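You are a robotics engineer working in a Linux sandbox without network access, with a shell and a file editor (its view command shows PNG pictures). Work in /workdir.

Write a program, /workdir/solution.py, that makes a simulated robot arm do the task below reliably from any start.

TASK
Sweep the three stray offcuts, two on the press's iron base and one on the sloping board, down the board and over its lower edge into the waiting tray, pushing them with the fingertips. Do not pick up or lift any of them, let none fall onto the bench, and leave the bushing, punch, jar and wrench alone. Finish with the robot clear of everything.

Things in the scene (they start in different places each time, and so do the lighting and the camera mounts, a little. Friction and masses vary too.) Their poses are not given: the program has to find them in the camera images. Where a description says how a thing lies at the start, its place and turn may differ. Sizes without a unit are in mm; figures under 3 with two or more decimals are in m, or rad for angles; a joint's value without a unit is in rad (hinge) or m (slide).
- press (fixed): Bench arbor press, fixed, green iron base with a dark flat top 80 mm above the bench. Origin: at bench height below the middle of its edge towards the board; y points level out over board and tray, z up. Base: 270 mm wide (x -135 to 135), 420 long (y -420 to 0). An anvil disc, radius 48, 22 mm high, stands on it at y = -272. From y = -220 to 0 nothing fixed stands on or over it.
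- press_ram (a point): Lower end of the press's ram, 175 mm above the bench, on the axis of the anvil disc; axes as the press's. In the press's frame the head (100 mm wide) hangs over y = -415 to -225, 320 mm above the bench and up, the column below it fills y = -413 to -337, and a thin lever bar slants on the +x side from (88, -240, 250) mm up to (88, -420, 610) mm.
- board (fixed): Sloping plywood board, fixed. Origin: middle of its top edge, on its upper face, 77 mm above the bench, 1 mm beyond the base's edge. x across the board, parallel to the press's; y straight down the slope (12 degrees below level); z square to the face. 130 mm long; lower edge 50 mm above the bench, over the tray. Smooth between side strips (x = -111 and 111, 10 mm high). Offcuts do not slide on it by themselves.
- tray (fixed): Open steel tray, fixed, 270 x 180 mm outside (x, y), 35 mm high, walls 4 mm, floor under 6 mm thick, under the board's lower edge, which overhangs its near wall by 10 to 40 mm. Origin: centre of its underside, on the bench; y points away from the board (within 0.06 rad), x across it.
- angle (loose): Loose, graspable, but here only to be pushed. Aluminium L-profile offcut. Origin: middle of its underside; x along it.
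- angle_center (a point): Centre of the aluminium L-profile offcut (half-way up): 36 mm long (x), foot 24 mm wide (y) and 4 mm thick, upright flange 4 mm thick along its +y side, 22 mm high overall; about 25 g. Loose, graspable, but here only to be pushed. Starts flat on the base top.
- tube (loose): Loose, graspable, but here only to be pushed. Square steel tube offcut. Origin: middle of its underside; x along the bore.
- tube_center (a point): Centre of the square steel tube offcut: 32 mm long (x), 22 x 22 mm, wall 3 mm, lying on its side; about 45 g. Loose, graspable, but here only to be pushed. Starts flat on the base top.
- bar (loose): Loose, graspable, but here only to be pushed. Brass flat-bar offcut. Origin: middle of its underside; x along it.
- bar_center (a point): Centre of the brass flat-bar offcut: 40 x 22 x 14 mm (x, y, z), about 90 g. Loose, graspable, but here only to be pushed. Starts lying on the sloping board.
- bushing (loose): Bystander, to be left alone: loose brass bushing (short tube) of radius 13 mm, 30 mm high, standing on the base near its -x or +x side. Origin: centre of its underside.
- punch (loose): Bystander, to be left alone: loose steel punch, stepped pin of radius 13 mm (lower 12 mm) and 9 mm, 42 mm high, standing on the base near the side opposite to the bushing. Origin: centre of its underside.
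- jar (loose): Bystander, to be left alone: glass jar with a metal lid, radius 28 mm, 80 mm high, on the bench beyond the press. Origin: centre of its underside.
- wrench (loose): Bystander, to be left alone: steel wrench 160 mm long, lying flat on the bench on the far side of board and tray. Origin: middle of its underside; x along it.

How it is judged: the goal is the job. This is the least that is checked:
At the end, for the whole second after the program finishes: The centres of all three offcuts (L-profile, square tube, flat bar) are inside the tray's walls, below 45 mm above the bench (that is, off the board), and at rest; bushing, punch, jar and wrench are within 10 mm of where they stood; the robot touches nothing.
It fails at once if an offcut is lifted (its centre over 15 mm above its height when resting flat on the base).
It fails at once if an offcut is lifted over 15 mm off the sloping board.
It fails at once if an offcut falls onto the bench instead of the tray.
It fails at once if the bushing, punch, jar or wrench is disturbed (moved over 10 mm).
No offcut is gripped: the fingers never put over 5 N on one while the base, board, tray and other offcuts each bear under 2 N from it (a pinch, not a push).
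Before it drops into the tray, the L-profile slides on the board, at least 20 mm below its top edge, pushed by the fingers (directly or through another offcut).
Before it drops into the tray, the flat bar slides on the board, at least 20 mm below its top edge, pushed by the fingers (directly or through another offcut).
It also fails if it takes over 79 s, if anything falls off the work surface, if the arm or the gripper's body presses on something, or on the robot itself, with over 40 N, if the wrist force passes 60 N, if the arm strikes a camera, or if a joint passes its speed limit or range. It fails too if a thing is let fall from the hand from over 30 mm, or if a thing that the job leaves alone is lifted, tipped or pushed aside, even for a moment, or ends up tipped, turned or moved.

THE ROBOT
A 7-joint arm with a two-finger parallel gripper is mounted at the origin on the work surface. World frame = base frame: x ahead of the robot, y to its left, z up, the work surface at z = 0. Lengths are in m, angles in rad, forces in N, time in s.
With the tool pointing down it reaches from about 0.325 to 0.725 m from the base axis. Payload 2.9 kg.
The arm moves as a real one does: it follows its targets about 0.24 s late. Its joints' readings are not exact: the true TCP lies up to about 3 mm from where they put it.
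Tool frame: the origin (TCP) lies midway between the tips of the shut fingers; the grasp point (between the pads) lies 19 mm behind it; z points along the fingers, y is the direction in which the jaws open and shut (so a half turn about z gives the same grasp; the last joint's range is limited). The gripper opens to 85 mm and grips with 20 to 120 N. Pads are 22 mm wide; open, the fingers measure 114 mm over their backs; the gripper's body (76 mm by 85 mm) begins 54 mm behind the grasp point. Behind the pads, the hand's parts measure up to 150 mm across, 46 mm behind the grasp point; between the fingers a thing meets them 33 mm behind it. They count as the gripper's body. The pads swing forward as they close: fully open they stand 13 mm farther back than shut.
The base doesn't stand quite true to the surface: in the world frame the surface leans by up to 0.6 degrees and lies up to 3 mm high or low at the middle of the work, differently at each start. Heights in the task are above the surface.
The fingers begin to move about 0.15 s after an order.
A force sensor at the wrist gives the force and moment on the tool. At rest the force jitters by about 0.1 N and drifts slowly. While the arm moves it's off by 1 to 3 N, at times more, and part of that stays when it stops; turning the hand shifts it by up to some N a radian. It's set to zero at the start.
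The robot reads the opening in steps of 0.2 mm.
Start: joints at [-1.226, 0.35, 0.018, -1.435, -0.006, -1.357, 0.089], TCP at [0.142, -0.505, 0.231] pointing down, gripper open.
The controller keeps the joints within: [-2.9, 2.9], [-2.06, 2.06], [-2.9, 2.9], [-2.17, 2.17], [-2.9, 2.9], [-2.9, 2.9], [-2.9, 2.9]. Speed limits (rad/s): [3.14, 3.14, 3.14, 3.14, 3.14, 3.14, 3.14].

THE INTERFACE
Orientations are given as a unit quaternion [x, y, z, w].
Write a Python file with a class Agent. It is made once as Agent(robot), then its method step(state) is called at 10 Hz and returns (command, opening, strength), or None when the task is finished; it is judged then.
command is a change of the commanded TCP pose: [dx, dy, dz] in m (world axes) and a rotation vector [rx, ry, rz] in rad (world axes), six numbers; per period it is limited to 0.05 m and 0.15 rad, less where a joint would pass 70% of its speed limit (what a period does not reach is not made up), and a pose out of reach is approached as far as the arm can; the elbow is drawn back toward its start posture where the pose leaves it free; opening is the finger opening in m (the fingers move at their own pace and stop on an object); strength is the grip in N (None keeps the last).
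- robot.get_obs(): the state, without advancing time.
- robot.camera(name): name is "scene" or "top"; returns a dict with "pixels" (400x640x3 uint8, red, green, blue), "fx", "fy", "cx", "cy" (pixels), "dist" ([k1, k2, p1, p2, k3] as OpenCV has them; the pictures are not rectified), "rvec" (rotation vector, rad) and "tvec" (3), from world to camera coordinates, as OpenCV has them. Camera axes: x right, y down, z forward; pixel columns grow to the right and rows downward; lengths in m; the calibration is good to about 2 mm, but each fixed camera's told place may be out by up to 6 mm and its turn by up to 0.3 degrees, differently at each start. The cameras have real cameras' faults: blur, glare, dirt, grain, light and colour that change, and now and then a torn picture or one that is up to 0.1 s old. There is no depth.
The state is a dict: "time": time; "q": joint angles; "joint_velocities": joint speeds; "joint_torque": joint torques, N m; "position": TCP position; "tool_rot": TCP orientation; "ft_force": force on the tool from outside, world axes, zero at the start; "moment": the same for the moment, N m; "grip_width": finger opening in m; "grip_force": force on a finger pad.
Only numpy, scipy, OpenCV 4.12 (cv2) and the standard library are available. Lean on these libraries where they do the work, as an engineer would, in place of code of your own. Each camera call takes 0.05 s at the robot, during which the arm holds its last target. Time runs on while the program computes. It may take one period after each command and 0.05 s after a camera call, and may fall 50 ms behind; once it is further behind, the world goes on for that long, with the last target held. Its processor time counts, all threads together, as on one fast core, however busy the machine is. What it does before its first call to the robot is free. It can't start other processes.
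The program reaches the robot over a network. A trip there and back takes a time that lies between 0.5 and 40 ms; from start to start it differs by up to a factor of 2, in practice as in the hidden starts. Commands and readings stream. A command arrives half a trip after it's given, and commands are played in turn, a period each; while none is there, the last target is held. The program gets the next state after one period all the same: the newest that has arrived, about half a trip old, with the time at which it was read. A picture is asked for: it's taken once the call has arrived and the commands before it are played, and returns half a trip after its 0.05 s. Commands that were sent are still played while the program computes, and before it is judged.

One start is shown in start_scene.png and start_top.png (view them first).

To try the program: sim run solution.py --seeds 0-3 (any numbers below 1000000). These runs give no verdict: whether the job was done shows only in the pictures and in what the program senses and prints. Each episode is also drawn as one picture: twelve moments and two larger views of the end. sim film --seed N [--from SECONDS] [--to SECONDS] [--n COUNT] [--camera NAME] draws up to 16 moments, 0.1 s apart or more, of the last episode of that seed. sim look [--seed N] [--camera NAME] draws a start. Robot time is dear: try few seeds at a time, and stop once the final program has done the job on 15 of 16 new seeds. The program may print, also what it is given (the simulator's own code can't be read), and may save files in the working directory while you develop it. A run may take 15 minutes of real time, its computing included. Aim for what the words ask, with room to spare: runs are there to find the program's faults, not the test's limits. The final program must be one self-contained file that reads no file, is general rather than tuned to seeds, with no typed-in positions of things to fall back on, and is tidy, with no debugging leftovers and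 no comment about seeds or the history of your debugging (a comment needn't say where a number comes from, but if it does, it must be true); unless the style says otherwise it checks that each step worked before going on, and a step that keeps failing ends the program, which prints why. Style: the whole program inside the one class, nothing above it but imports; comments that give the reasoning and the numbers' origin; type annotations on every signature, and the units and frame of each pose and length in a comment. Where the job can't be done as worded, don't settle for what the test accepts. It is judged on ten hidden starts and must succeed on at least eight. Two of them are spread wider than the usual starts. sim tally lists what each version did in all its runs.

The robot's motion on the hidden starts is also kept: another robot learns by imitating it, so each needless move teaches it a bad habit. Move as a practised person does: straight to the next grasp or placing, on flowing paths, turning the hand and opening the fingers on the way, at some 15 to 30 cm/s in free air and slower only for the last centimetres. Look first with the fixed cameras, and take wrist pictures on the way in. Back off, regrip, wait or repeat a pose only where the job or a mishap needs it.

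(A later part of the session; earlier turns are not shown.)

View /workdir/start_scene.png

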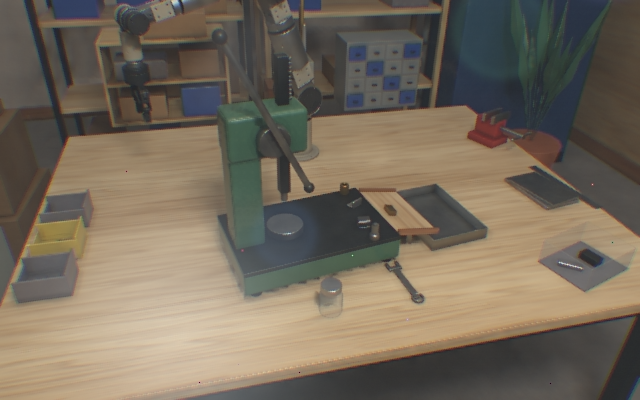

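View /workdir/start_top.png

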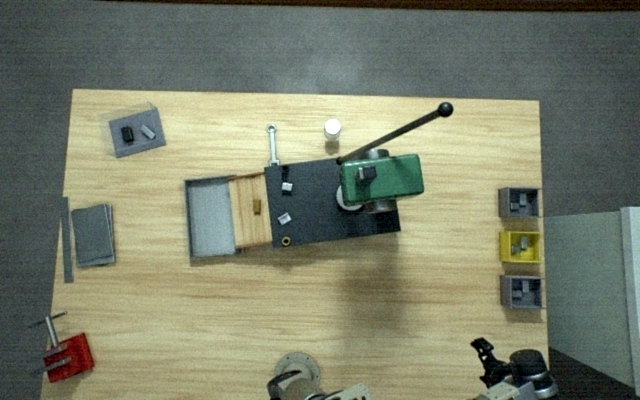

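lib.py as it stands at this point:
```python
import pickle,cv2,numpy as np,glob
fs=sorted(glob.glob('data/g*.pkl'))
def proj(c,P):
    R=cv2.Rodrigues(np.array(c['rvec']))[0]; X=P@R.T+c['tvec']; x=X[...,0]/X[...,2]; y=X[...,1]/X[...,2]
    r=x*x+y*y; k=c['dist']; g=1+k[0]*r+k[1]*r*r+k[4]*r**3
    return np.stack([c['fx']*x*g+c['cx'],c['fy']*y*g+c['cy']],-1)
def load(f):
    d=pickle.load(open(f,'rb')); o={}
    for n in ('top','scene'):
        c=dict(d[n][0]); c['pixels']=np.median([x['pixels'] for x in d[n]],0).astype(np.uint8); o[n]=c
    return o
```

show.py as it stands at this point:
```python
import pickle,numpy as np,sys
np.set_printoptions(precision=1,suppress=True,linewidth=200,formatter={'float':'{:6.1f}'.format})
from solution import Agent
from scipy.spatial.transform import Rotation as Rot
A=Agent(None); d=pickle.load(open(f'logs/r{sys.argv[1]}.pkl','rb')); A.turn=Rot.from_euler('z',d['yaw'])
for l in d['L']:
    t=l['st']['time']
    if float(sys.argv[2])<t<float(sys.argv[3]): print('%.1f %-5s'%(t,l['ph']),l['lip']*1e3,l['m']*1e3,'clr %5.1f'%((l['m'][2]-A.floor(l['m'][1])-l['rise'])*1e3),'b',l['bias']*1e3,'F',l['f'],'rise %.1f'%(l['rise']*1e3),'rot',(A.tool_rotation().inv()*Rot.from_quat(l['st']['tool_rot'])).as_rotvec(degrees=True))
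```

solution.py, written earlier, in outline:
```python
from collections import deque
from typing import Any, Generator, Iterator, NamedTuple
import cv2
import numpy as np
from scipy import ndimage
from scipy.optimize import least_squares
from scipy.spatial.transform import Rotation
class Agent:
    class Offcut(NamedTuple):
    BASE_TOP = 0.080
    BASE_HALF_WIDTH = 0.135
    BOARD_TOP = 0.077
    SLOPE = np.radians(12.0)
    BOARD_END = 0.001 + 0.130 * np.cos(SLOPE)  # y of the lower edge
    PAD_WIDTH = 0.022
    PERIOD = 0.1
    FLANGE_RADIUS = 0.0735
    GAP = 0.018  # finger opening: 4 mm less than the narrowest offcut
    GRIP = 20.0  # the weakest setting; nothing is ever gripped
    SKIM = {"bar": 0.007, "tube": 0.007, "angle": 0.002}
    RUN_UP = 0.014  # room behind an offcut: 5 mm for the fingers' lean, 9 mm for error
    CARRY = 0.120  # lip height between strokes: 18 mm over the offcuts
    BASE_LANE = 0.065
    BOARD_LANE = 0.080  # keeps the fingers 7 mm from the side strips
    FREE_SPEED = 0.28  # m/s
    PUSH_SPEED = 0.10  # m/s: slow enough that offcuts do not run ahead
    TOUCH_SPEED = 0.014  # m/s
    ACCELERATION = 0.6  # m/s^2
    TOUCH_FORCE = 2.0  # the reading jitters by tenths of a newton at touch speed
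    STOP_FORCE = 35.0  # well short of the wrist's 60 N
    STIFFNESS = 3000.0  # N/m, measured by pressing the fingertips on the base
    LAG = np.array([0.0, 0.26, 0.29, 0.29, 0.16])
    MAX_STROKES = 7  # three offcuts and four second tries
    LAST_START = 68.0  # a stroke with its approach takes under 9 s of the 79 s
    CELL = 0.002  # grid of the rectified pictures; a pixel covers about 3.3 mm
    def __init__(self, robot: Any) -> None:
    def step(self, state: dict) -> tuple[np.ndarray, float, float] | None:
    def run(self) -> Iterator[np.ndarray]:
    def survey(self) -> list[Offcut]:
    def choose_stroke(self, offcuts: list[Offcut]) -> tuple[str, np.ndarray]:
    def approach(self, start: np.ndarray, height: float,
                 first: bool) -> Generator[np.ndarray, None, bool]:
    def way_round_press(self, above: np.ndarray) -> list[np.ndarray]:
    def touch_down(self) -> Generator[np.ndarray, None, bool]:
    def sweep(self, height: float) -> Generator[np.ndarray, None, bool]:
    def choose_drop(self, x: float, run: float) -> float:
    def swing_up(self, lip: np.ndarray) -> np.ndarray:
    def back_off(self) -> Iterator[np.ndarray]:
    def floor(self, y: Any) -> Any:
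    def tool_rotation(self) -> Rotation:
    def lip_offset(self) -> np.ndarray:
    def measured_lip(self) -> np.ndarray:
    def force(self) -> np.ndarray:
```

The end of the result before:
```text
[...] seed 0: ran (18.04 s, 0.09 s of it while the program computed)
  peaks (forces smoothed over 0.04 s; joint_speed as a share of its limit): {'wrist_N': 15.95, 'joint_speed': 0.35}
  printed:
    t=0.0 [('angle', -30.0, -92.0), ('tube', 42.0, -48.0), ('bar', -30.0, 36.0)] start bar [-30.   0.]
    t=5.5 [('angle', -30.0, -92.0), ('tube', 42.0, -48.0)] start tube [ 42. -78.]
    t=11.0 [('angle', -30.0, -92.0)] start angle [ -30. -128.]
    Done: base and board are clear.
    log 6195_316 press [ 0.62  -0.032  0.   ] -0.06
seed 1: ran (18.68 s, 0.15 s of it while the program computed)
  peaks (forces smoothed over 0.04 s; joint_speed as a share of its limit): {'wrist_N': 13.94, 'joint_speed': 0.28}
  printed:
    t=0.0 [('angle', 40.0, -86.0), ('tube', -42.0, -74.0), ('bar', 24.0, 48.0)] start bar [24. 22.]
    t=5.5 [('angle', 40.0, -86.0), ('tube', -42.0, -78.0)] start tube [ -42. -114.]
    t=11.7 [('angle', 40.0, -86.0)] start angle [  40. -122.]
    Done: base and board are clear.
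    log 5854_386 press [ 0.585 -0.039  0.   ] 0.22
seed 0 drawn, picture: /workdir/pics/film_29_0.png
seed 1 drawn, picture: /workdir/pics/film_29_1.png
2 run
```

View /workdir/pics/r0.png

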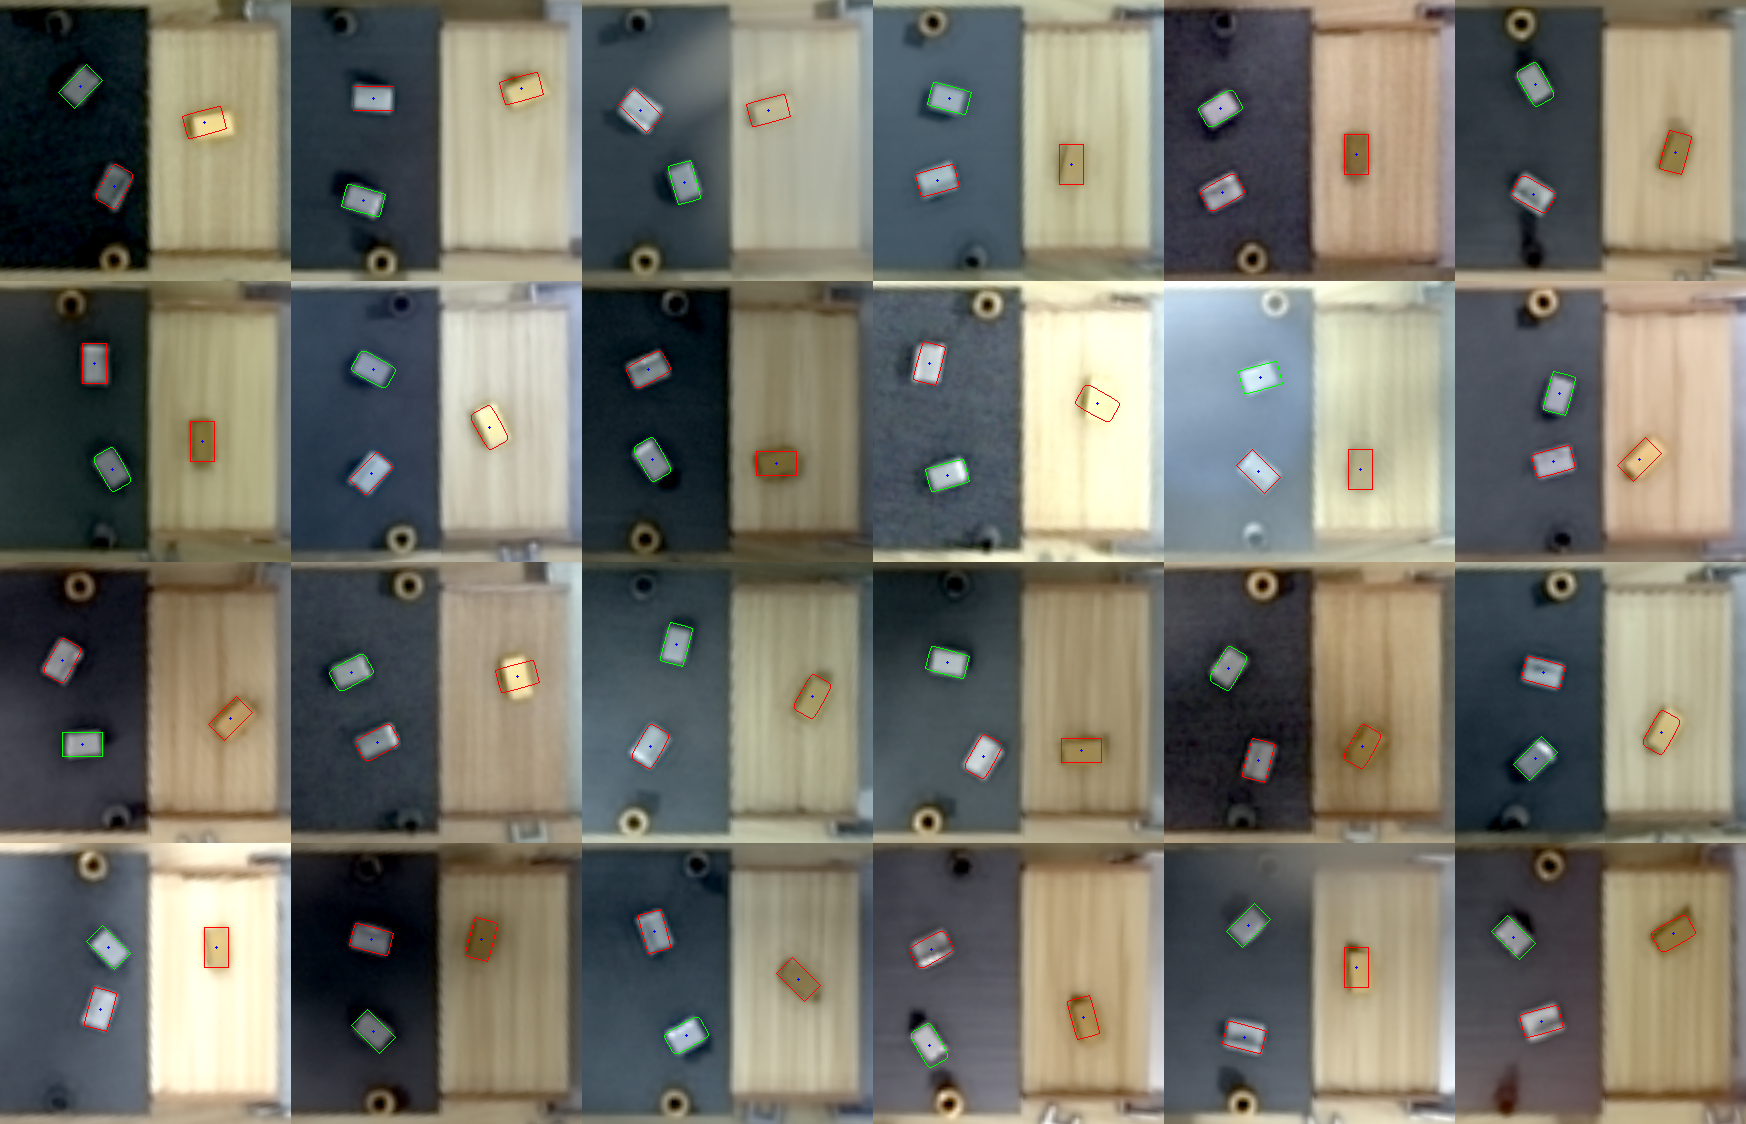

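```bash
cd /workdir; cat > rep.py <<'E'
import pickle,numpy as np,sys,glob,cv2,os
from solution import Agent
from scipy.spatial.transform import Rotation as Rot
from lib import proj
fs=sorted(glob.glob('logs/r*.pkl'),key=os.path.getmtime)[-int(sys.argv[1]):]; T=[]
for f in fs:
    d=pickle.load(open(f,'rb')); A=Agent(None); A.turn=Rot.from_euler('z',d['yaw']); A.origin=d['origin']; A.camera_shift=d['shift']; L=d['L']
    im=np.full((300,500,3),255,np.uint8); rise=L[-1]['rise']
    for v in range(0,13,2): cv2.line(im,(0,150-v*11),(500,150-v*11),(150,150,150) if v in(0,4) else (230,230,230))
    for v in (0,5,10): cv2.line(im,(0,230-v*5),(500,230-v*5),(210,210,210))
    for v in (-4,0,4): cv2.line(im,(0,270-v*4),(500,270-v*4),(210,210,210))
    for y in(0,128): cv2.line(im,(int((y+140)*1.7),0),(int((y+140)*1.7),300),(200,200,200))
    k=-1; prev=''; S=[]
    for l in L:
        if l['ph']=='sweep':
            if prev!='sweep': S.append([])
            S[-1].append(l)
        prev=l['ph']
    for k,s in enumerate(S):
        m=np.array([l['m'] for l in s]); c=np.array([l['lip'] for l in s]); F=np.array([l['f'] for l in s]); X=(m[:,1]*1e3+140)*1.7
        surf=np.where(m[:,1]<.0215,.08,.0772)-np.maximum(m[:,1],0)*.2126; col=[(0,160,220),(0,160,0),(255,0,0),(0,0,255),(0,0,0),(0,0,0),(0,0,0)][k]
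        ex=m[:,0]-np.interp(m[:,1],c[:,1],c[:,0])
        for Y in(150-(m[:,2]-surf-rise)*11e3,230-F[:,2]*5,270-ex*4e3): cv2.polylines(im,[np.c_[X,Y].astype(np.int32)],False,col,1,cv2.LINE_AA)
    cv2.putText(im,f[6:-4]+' rise %.1f'%(rise*1e3),(3,14),0,.5,(0,0,0))
    A.CELL=.001; ys=np.arange(-.13,.3,.001); v=dict(d['end'][0]); _,t=A.rectify(v,.1495,ys,np.where(ys>0,np.where(ys>.13,.02,.08-.2*ys),.09)); t=t[:300]
    c=d['end'][1]; u,w=proj(c,A.origin+A.turn.apply([0,.1,.05])).astype(int); sc=cv2.resize(c['pixels'][w-50:w+50,u-80:u+70],None,fx=3,fy=3,interpolation=cv2.INTER_CUBIC)
    T.append(np.hstack([im,(255*(np.hstack([t,sc])[:,:,::-1]/255)**.75).astype(np.uint8)]))
for j in range(0,len(T),6): cv2.imwrite(f'pics/rep{j//6}.png',np.vstack(T[j:j+6]))
E
python3 rep.py 2; python3 show.py 5854_386 7.5 9.5;  python3 show.py 5854_386 13.3 17.5
```

View /workdir/pics/rep0.png

```text
7.6 touch [ -42.0 -114.0   86.2] [ -39.3 -112.9   94.5] clr  14.5 b [  -0.2   -1.0    7.3] F [   0.2    0.0   -0.3] rise 0.0 rot [  -0.1    0.7   -0.2]
7.7 touch [ -42.0 -114.0   84.8] [ -40.7 -114.5   90.7] clr  10.7 b [  -0.2   -1.2    7.3] F [   0.4   -0.5   -0.3] rise 0.0 rot [  -0.2    0.6   -0.1]
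7.8 touch [ -42.0 -114.0   83.4] [ -42.0 -115.8   88.0] clr   8.0 b [  -0.3   -1.7    7.2] F [   0.6   -0.1    0.3] rise 0.0 rot [  -0.3    0.6   -0.1]
7.9 touch [ -42.0 -114.0   82.0] [ -43.0 -116.6   85.9] clr   5.9 b [  -0.4   -2.2    7.0] F [   0.2    0.2   -0.2] rise 0.0 rot [  -0.3    0.6    0.0]
8.0 touch [ -42.0 -114.0   80.6] [ -43.5 -116.8   84.2] clr   4.2 b [  -0.6   -2.7    6.8] F [   0.7    0.2   -0.0] rise 0.0 rot [  -0.4    0.6    0.0]
8.1 touch [ -42.0 -114.0   79.2] [ -43.3 -116.2   82.7] clr   2.7 b [  -0.7   -3.0    6.6] F [   0.1    0.8   -0.1] rise 0.0 rot [  -0.4    0.6   -0.0]
8.2 touch [ -42.0 -114.0   77.8] [ -42.9 -115.2   81.3] clr   1.3 b [  -0.8   -3.1    6.5] F [   0.6    0.2   -0.1] rise 0.0 rot [  -0.3    0.6   -0.1]
8.3 touch [ -42.0 -114.0   76.4] [ -42.4 -114.3   80.0] clr  -0.0 b [  -0.8   -3.1    6.3] F [   0.3    0.4   -0.2] rise 0.0 rot [  -0.3    0.6   -0.1]
8.4 sweep [ -42.0 -111.1   85.8] [ -42.2 -113.9   78.8] clr   0.0 b [  -0.8   -3.1    6.3] F [  -0.2    0.1    3.0] rise -1.2 rot [  -0.3    0.6   -0.1]
8.5 sweep [ -42.0 -102.8   86.0] [ -42.1 -113.9   78.8] clr  -0.0 b [  -0.8   -3.1    6.3] F [  -1.5    0.5    5.1] rise -1.2 rot [  -0.3    0.7   -0.2]
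8.6 sweep [ -42.0  -93.1   86.0] [ -42.1 -113.8   78.8] clr   0.0 b [  -0.8   -3.1    6.3] F [  -0.7   -1.6    2.9] rise -1.2 rot [  -0.4    0.7   -0.2]
8.7 sweep [ -42.0  -83.3   86.0] [ -42.0 -110.6   78.9] clr   0.1 b [  -0.8   -3.1    6.3] F [   0.6   -1.1    0.3] rise -1.2 rot [  -0.4    0.7    0.4]
8.8 sweep [ -42.0  -73.5   86.0] [ -42.2 -101.9   79.9] clr   1.1 b [  -0.8   -3.1    6.3] F [   0.8    0.1   -0.4] rise -1.2 rot [  -0.6    0.5    0.1]
8.9 sweep [ -42.0  -63.8   86.0] [ -41.6  -93.4   82.1] clr   3.3 b [  -0.8   -3.1    6.3] F [   0.2   -0.2   -0.2] rise -1.2 rot [  -0.5    0.5   -0.0]
9.0 sweep [ -42.0  -54.0   86.0] [ -41.5  -84.5   83.6] clr   4.8 b [  -0.8   -3.1    6.3] F [   0.2   -0.3   -0.4] rise -1.2 rot [  -0.4    0.5   -0.1]
9.1 sweep [ -42.0  -44.3   86.0] [ -41.6  -75.1   84.4] clr   5.6 b [  -0.8   -3.1    6.3] F [   0.6    0.2   -0.2] rise -1.2 rot [  -0.4    0.5   -0.1]
9.2 sweep [ -42.0  -34.5   86.0] [ -41.7  -65.6   84.8] clr   6.0 b [  -0.8   -3.1    6.3] F [   0.5    0.2   -0.3] rise -1.2 rot [  -0.4    0.5   -0.1]
9.3 sweep [ -42.0  -24.7   86.0] [ -41.8  -55.9   85.0] clr   6.2 b [  -0.8   -3.1    6.3] F [   0.4    0.5   -0.5] rise -1.2 rot [  -0.4    0.5   -0.1]
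9.4 sweep [ -42.0  -15.0   85.9] [ -41.9  -46.2   85.1] clr   6.3 b [  -0.8   -3.1    6.3] F [   0.4   -0.4   -0.2] rise -1.2 rot [  -0.4    0.5   -0.0]
9.5 sweep [ -42.0   -5.2   85.9] [ -41.8  -36.4   85.1] clr   6.3 b [  -0.8   -3.1    6.3] F [   0.2    0.6   -0.5] rise -1.2 rot [  -0.3    0.5   -0.0]
13.3 app   [  40.0 -119.8   91.2] [  30.5 -101.7  121.8] clr  43.0 b [  -0.8   -2.0    8.7] F [   1.7   -0.8    0.0] rise -1.2 rot [  -0.4    0.6    0.5]
13.4 app   [  40.0 -120.8   86.3] [  33.0 -111.2  111.1] clr  32.3 b [  -1.3   -2.1    8.6] F [   0.8   -1.0   -0.6] rise -1.2 rot [  -0.6    0.5    0.3]
13.5 app   [  40.0 -121.5   82.9] [  36.5 -114.8  100.9] clr  22.1 b [  -1.9   -2.0    8.5] F [   0.7    0.1   -0.5] rise -1.2 rot [  -0.5    0.5    0.0]
13.6 app   [  40.0 -122.0   80.8] [  38.0 -118.1   93.1] clr  14.3 b [  -2.1   -1.9    8.4] F [   0.2   -0.2   -0.4] rise -1.2 rot [  -0.5    0.5   -0.0]
13.7 sweep [  40.0 -119.1   80.8] [  39.8 -119.5   87.3] clr   8.5 b [  -2.1   -1.9    8.4] F [  -0.5    0.5   -0.2] rise -1.2 rot [  -0.4    0.6   -0.1]
13.8 sweep [  40.0 -110.7   80.8] [  40.9 -120.8   83.4] clr   4.6 b [  -2.1   -1.9    8.4] F [   0.2   -0.0   -0.4] rise -1.2 rot [  -0.3    0.6   -0.2]
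13.9 sweep [  40.0 -100.8   80.8] [  42.1 -121.0   81.6] clr   2.8 b [  -2.1   -1.9    8.4] F [  -0.5    0.7    0.1] rise -1.2 rot [  -0.2    0.6   -0.2]
14.0 sweep [  40.0  -91.0   80.8] [  42.8 -120.0   81.0] clr   2.2 b [  -2.1   -1.9    8.4] F [   0.1   -0.7    0.7] rise -1.2 rot [  -0.1    0.7    0.0]
14.1 sweep [  40.0  -81.1   80.9] [  42.0 -114.8   78.1] clr  -0.7 b [  -2.1   -1.9    8.4] F [   0.4   -2.1    4.0] rise -1.2 rot [  -0.4    0.9   -0.1]
14.2 sweep [  40.0  -71.3   81.1] [  40.9 -112.2   78.1] clr  -0.7 b [  -2.1   -1.9    8.4] F [   2.3   -3.9    4.5] rise -1.2 rot [  -0.4    1.4    0.3]
14.3 sweep [  40.0  -61.4   81.2] [  40.1 -102.2   78.1] clr  -0.7 b [  -2.1   -1.9    8.4] F [   0.4   -3.5    4.7] rise -1.2 rot [  -0.5    1.4    0.1]
14.4 sweep [  40.0  -51.6   81.3] [  40.6  -90.7   78.1] clr  -0.7 b [  -2.1   -1.9    8.4] F [   0.2   -3.6    3.9] rise -1.2 rot [  -0.5    1.2    0.0]
14.5 sweep [  40.0  -41.8   81.4] [  40.9  -78.9   78.1] clr  -0.7 b [  -2.1   -1.9    8.4] F [  -0.0   -2.8    3.9] rise -1.2 rot [  -0.4    1.0   -0.0]
14.6 sweep [  40.0  -31.9   81.5] [  41.3  -67.0   78.1] clr  -0.7 b [  -2.1   -1.9    8.4] F [   0.4   -2.7    3.8] rise -1.2 rot [  -0.4    0.8   -0.1]
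14.7 sweep [  40.0  -22.1   81.6] [  42.0  -55.2   78.1] clr  -0.7 b [  -2.1   -1.9    8.4] F [   0.2   -3.3    4.1] rise -1.2 rot [  -0.3    0.6   -0.3]
14.8 sweep [  40.0  -12.2   81.6] [  42.4  -43.9   78.1] clr  -0.7 b [  -2.1   -1.9    8.4] F [   0.5   -3.3    3.7] rise -1.2 rot [  -0.3    0.5   -0.3]
14.9 sweep [  40.0   -2.4   81.6] [  42.4  -33.6   78.1] clr  -0.7 b [  -2.1   -1.9    8.4] F [   0.6   -2.3    3.4] rise -1.2 rot [  -0.3    0.5   -0.3]
15.0 sweep [  41.4    7.2   80.1] [  41.9  -24.2   78.1] clr  -0.7 b [  -2.1   -1.9    8.4] F [   0.3   -3.0    3.1] rise -1.2 rot [  -0.3    0.5   -0.3]
15.1 sweep [  43.3   16.6   78.0] [  41.7  -14.5   78.2] clr  -0.6 b [  -2.1   -1.9    8.4] F [  -0.0   -2.5    3.0] rise -1.2 rot [  -0.3    0.4   -0.2]
15.2 sweep [  45.2   26.0   76.0] [  41.9   -5.8   78.2] clr  -0.6 b [  -2.1   -1.9    8.4] F [  -0.3   -2.8    2.8] rise -1.2 rot [  -0.3    0.5   -0.1]
15.3 sweep [  47.0   35.0   73.7] [  42.1    0.6   78.1] clr  -0.5 b [  -2.1   -1.9    8.4] F [   0.9   -3.6    4.6] rise -1.2 rot [  -0.4    0.7    0.1]
15.4 sweep [  48.8   44.1   70.6] [  42.2    9.0   76.8] clr  -0.1 b [  -2.1   -1.9    8.4] F [   0.4   -1.7    5.3] rise -1.2 rot [  -0.4    0.5    0.6]
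15.5 sweep [  50.7   53.6   67.4] [  46.3   27.2   74.1] clr   1.4 b [  -2.1   -1.9    8.4] F [  -1.0    2.3   -0.2] rise -1.2 rot [  -0.1    0.0   -0.0]
15.6 sweep [  52.6   63.0   65.4] [  50.0   40.7   73.7] clr   6.5 b [  -2.1   -1.9    8.4] F [  -0.6    2.0    0.1] rise -1.2 rot [   0.1    0.1   -0.5]
15.7 sweep [  54.5   72.4   63.3] [  50.4   44.2   70.9] clr   4.4 b [  -2.1   -1.9    8.4] F [  -0.5    0.6   -0.1] rise -1.2 rot [  -0.1    0.4   -0.2]
15.8 sweep [  56.4   81.9   62.0] [  51.0   48.4   68.0] clr   2.5 b [  -2.1   -1.9    8.4] F [  -0.1   -0.2    6.0] rise -1.2 rot [  -0.3    0.6   -0.6]
15.9 sweep [  58.3   91.3   62.2] [  51.4   51.4   67.0] clr   2.1 b [  -2.1   -1.9    8.4] F [   0.0   -0.1   11.3] rise -1.2 rot [  -0.4    1.2   -0.6]
16.0 sweep [  60.2  100.8   61.3] [  53.3   60.5   65.0] clr   2.0 b [  -2.1   -1.9    8.4] F [  -1.0   -1.0   13.2] rise -1.2 rot [  -0.4    1.2   -0.6]
16.1 sweep [  62.0  110.2   59.6] [  55.6   71.1   62.9] clr   2.2 b [  -2.1   -1.9    8.4] F [  -1.0   -0.8    9.2] rise -1.2 rot [  -0.3    1.1   -0.6]
16.2 sweep [  63.9  119.7   57.3] [  56.6   82.7   60.5] clr   2.3 b [  -2.1   -1.9    8.4] F [  -2.1    1.8    6.7] rise -1.2 rot [  -0.4    0.7   -0.4]
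16.3 sweep [  65.6  129.2   55.3] [  58.2   92.8   58.6] clr   2.5 b [  -2.1   -1.9    8.4] F [   0.0    0.5    5.7] rise -1.2 rot [  -0.5    0.6   -0.4]
16.4 sweep [  65.6  139.6   54.2] [  59.8  102.5   56.6] clr   2.6 b [  -2.1   -1.9    8.4] F [  -0.7    0.1    4.6] rise -1.2 rot [  -0.6    0.6   -0.4]
16.5 sweep [  65.6  154.3   58.5] [  61.5  112.0   54.6] clr   2.6 b [  -2.1   -1.9    8.4] F [  -1.0   -0.0    4.3] rise -1.2 rot [  -0.6    0.6   -0.4]
16.6 sweep [  65.6  160.0   78.1] [  63.0  122.0   52.8] clr   2.9 b [  -2.1   -1.9    8.4] F [   0.3   -0.2    1.8] rise -1.2 rot [  -0.6    0.6   -0.3]
16.7 sweep [  65.6  160.0   97.8] [  64.7  134.9   52.5] clr   5.4 b [  -2.1   -1.9    8.4] F [  -0.9    0.7   -0.7] rise -1.2 rot [  -0.5    0.5   -0.2]
16.8 sweep [  65.6  160.0  111.7] [  65.2  147.9   56.6] clr  12.2 b [  -2.1   -1.9    8.4] F [   0.0    1.3   -1.4] rise -1.2 rot [  -0.7    0.6   -0.5]
16.9 sweep [  65.6  160.0  120.2] [  65.6  159.4   68.1] clr  26.2 b [  -2.1   -1.9    8.4] F [   0.3    2.4    0.4] rise -1.2 rot [  -0.7    0.6   -1.0]
17.0 sweep [  65.6  160.0  123.0] [  66.6  159.9   84.1] clr  42.3 b [  -2.1   -1.9    8.4] F [   0.2    0.4    0.6] rise -1.2 rot [  -0.6    0.7   -0.7]
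17.1 sweep [  65.6  160.0  123.0] [  66.9  160.6   98.1] clr  56.5 b [  -2.1   -1.9    8.4] F [  -0.3    0.6    0.3] rise -1.2 rot [  -0.5    0.8   -0.6]
```

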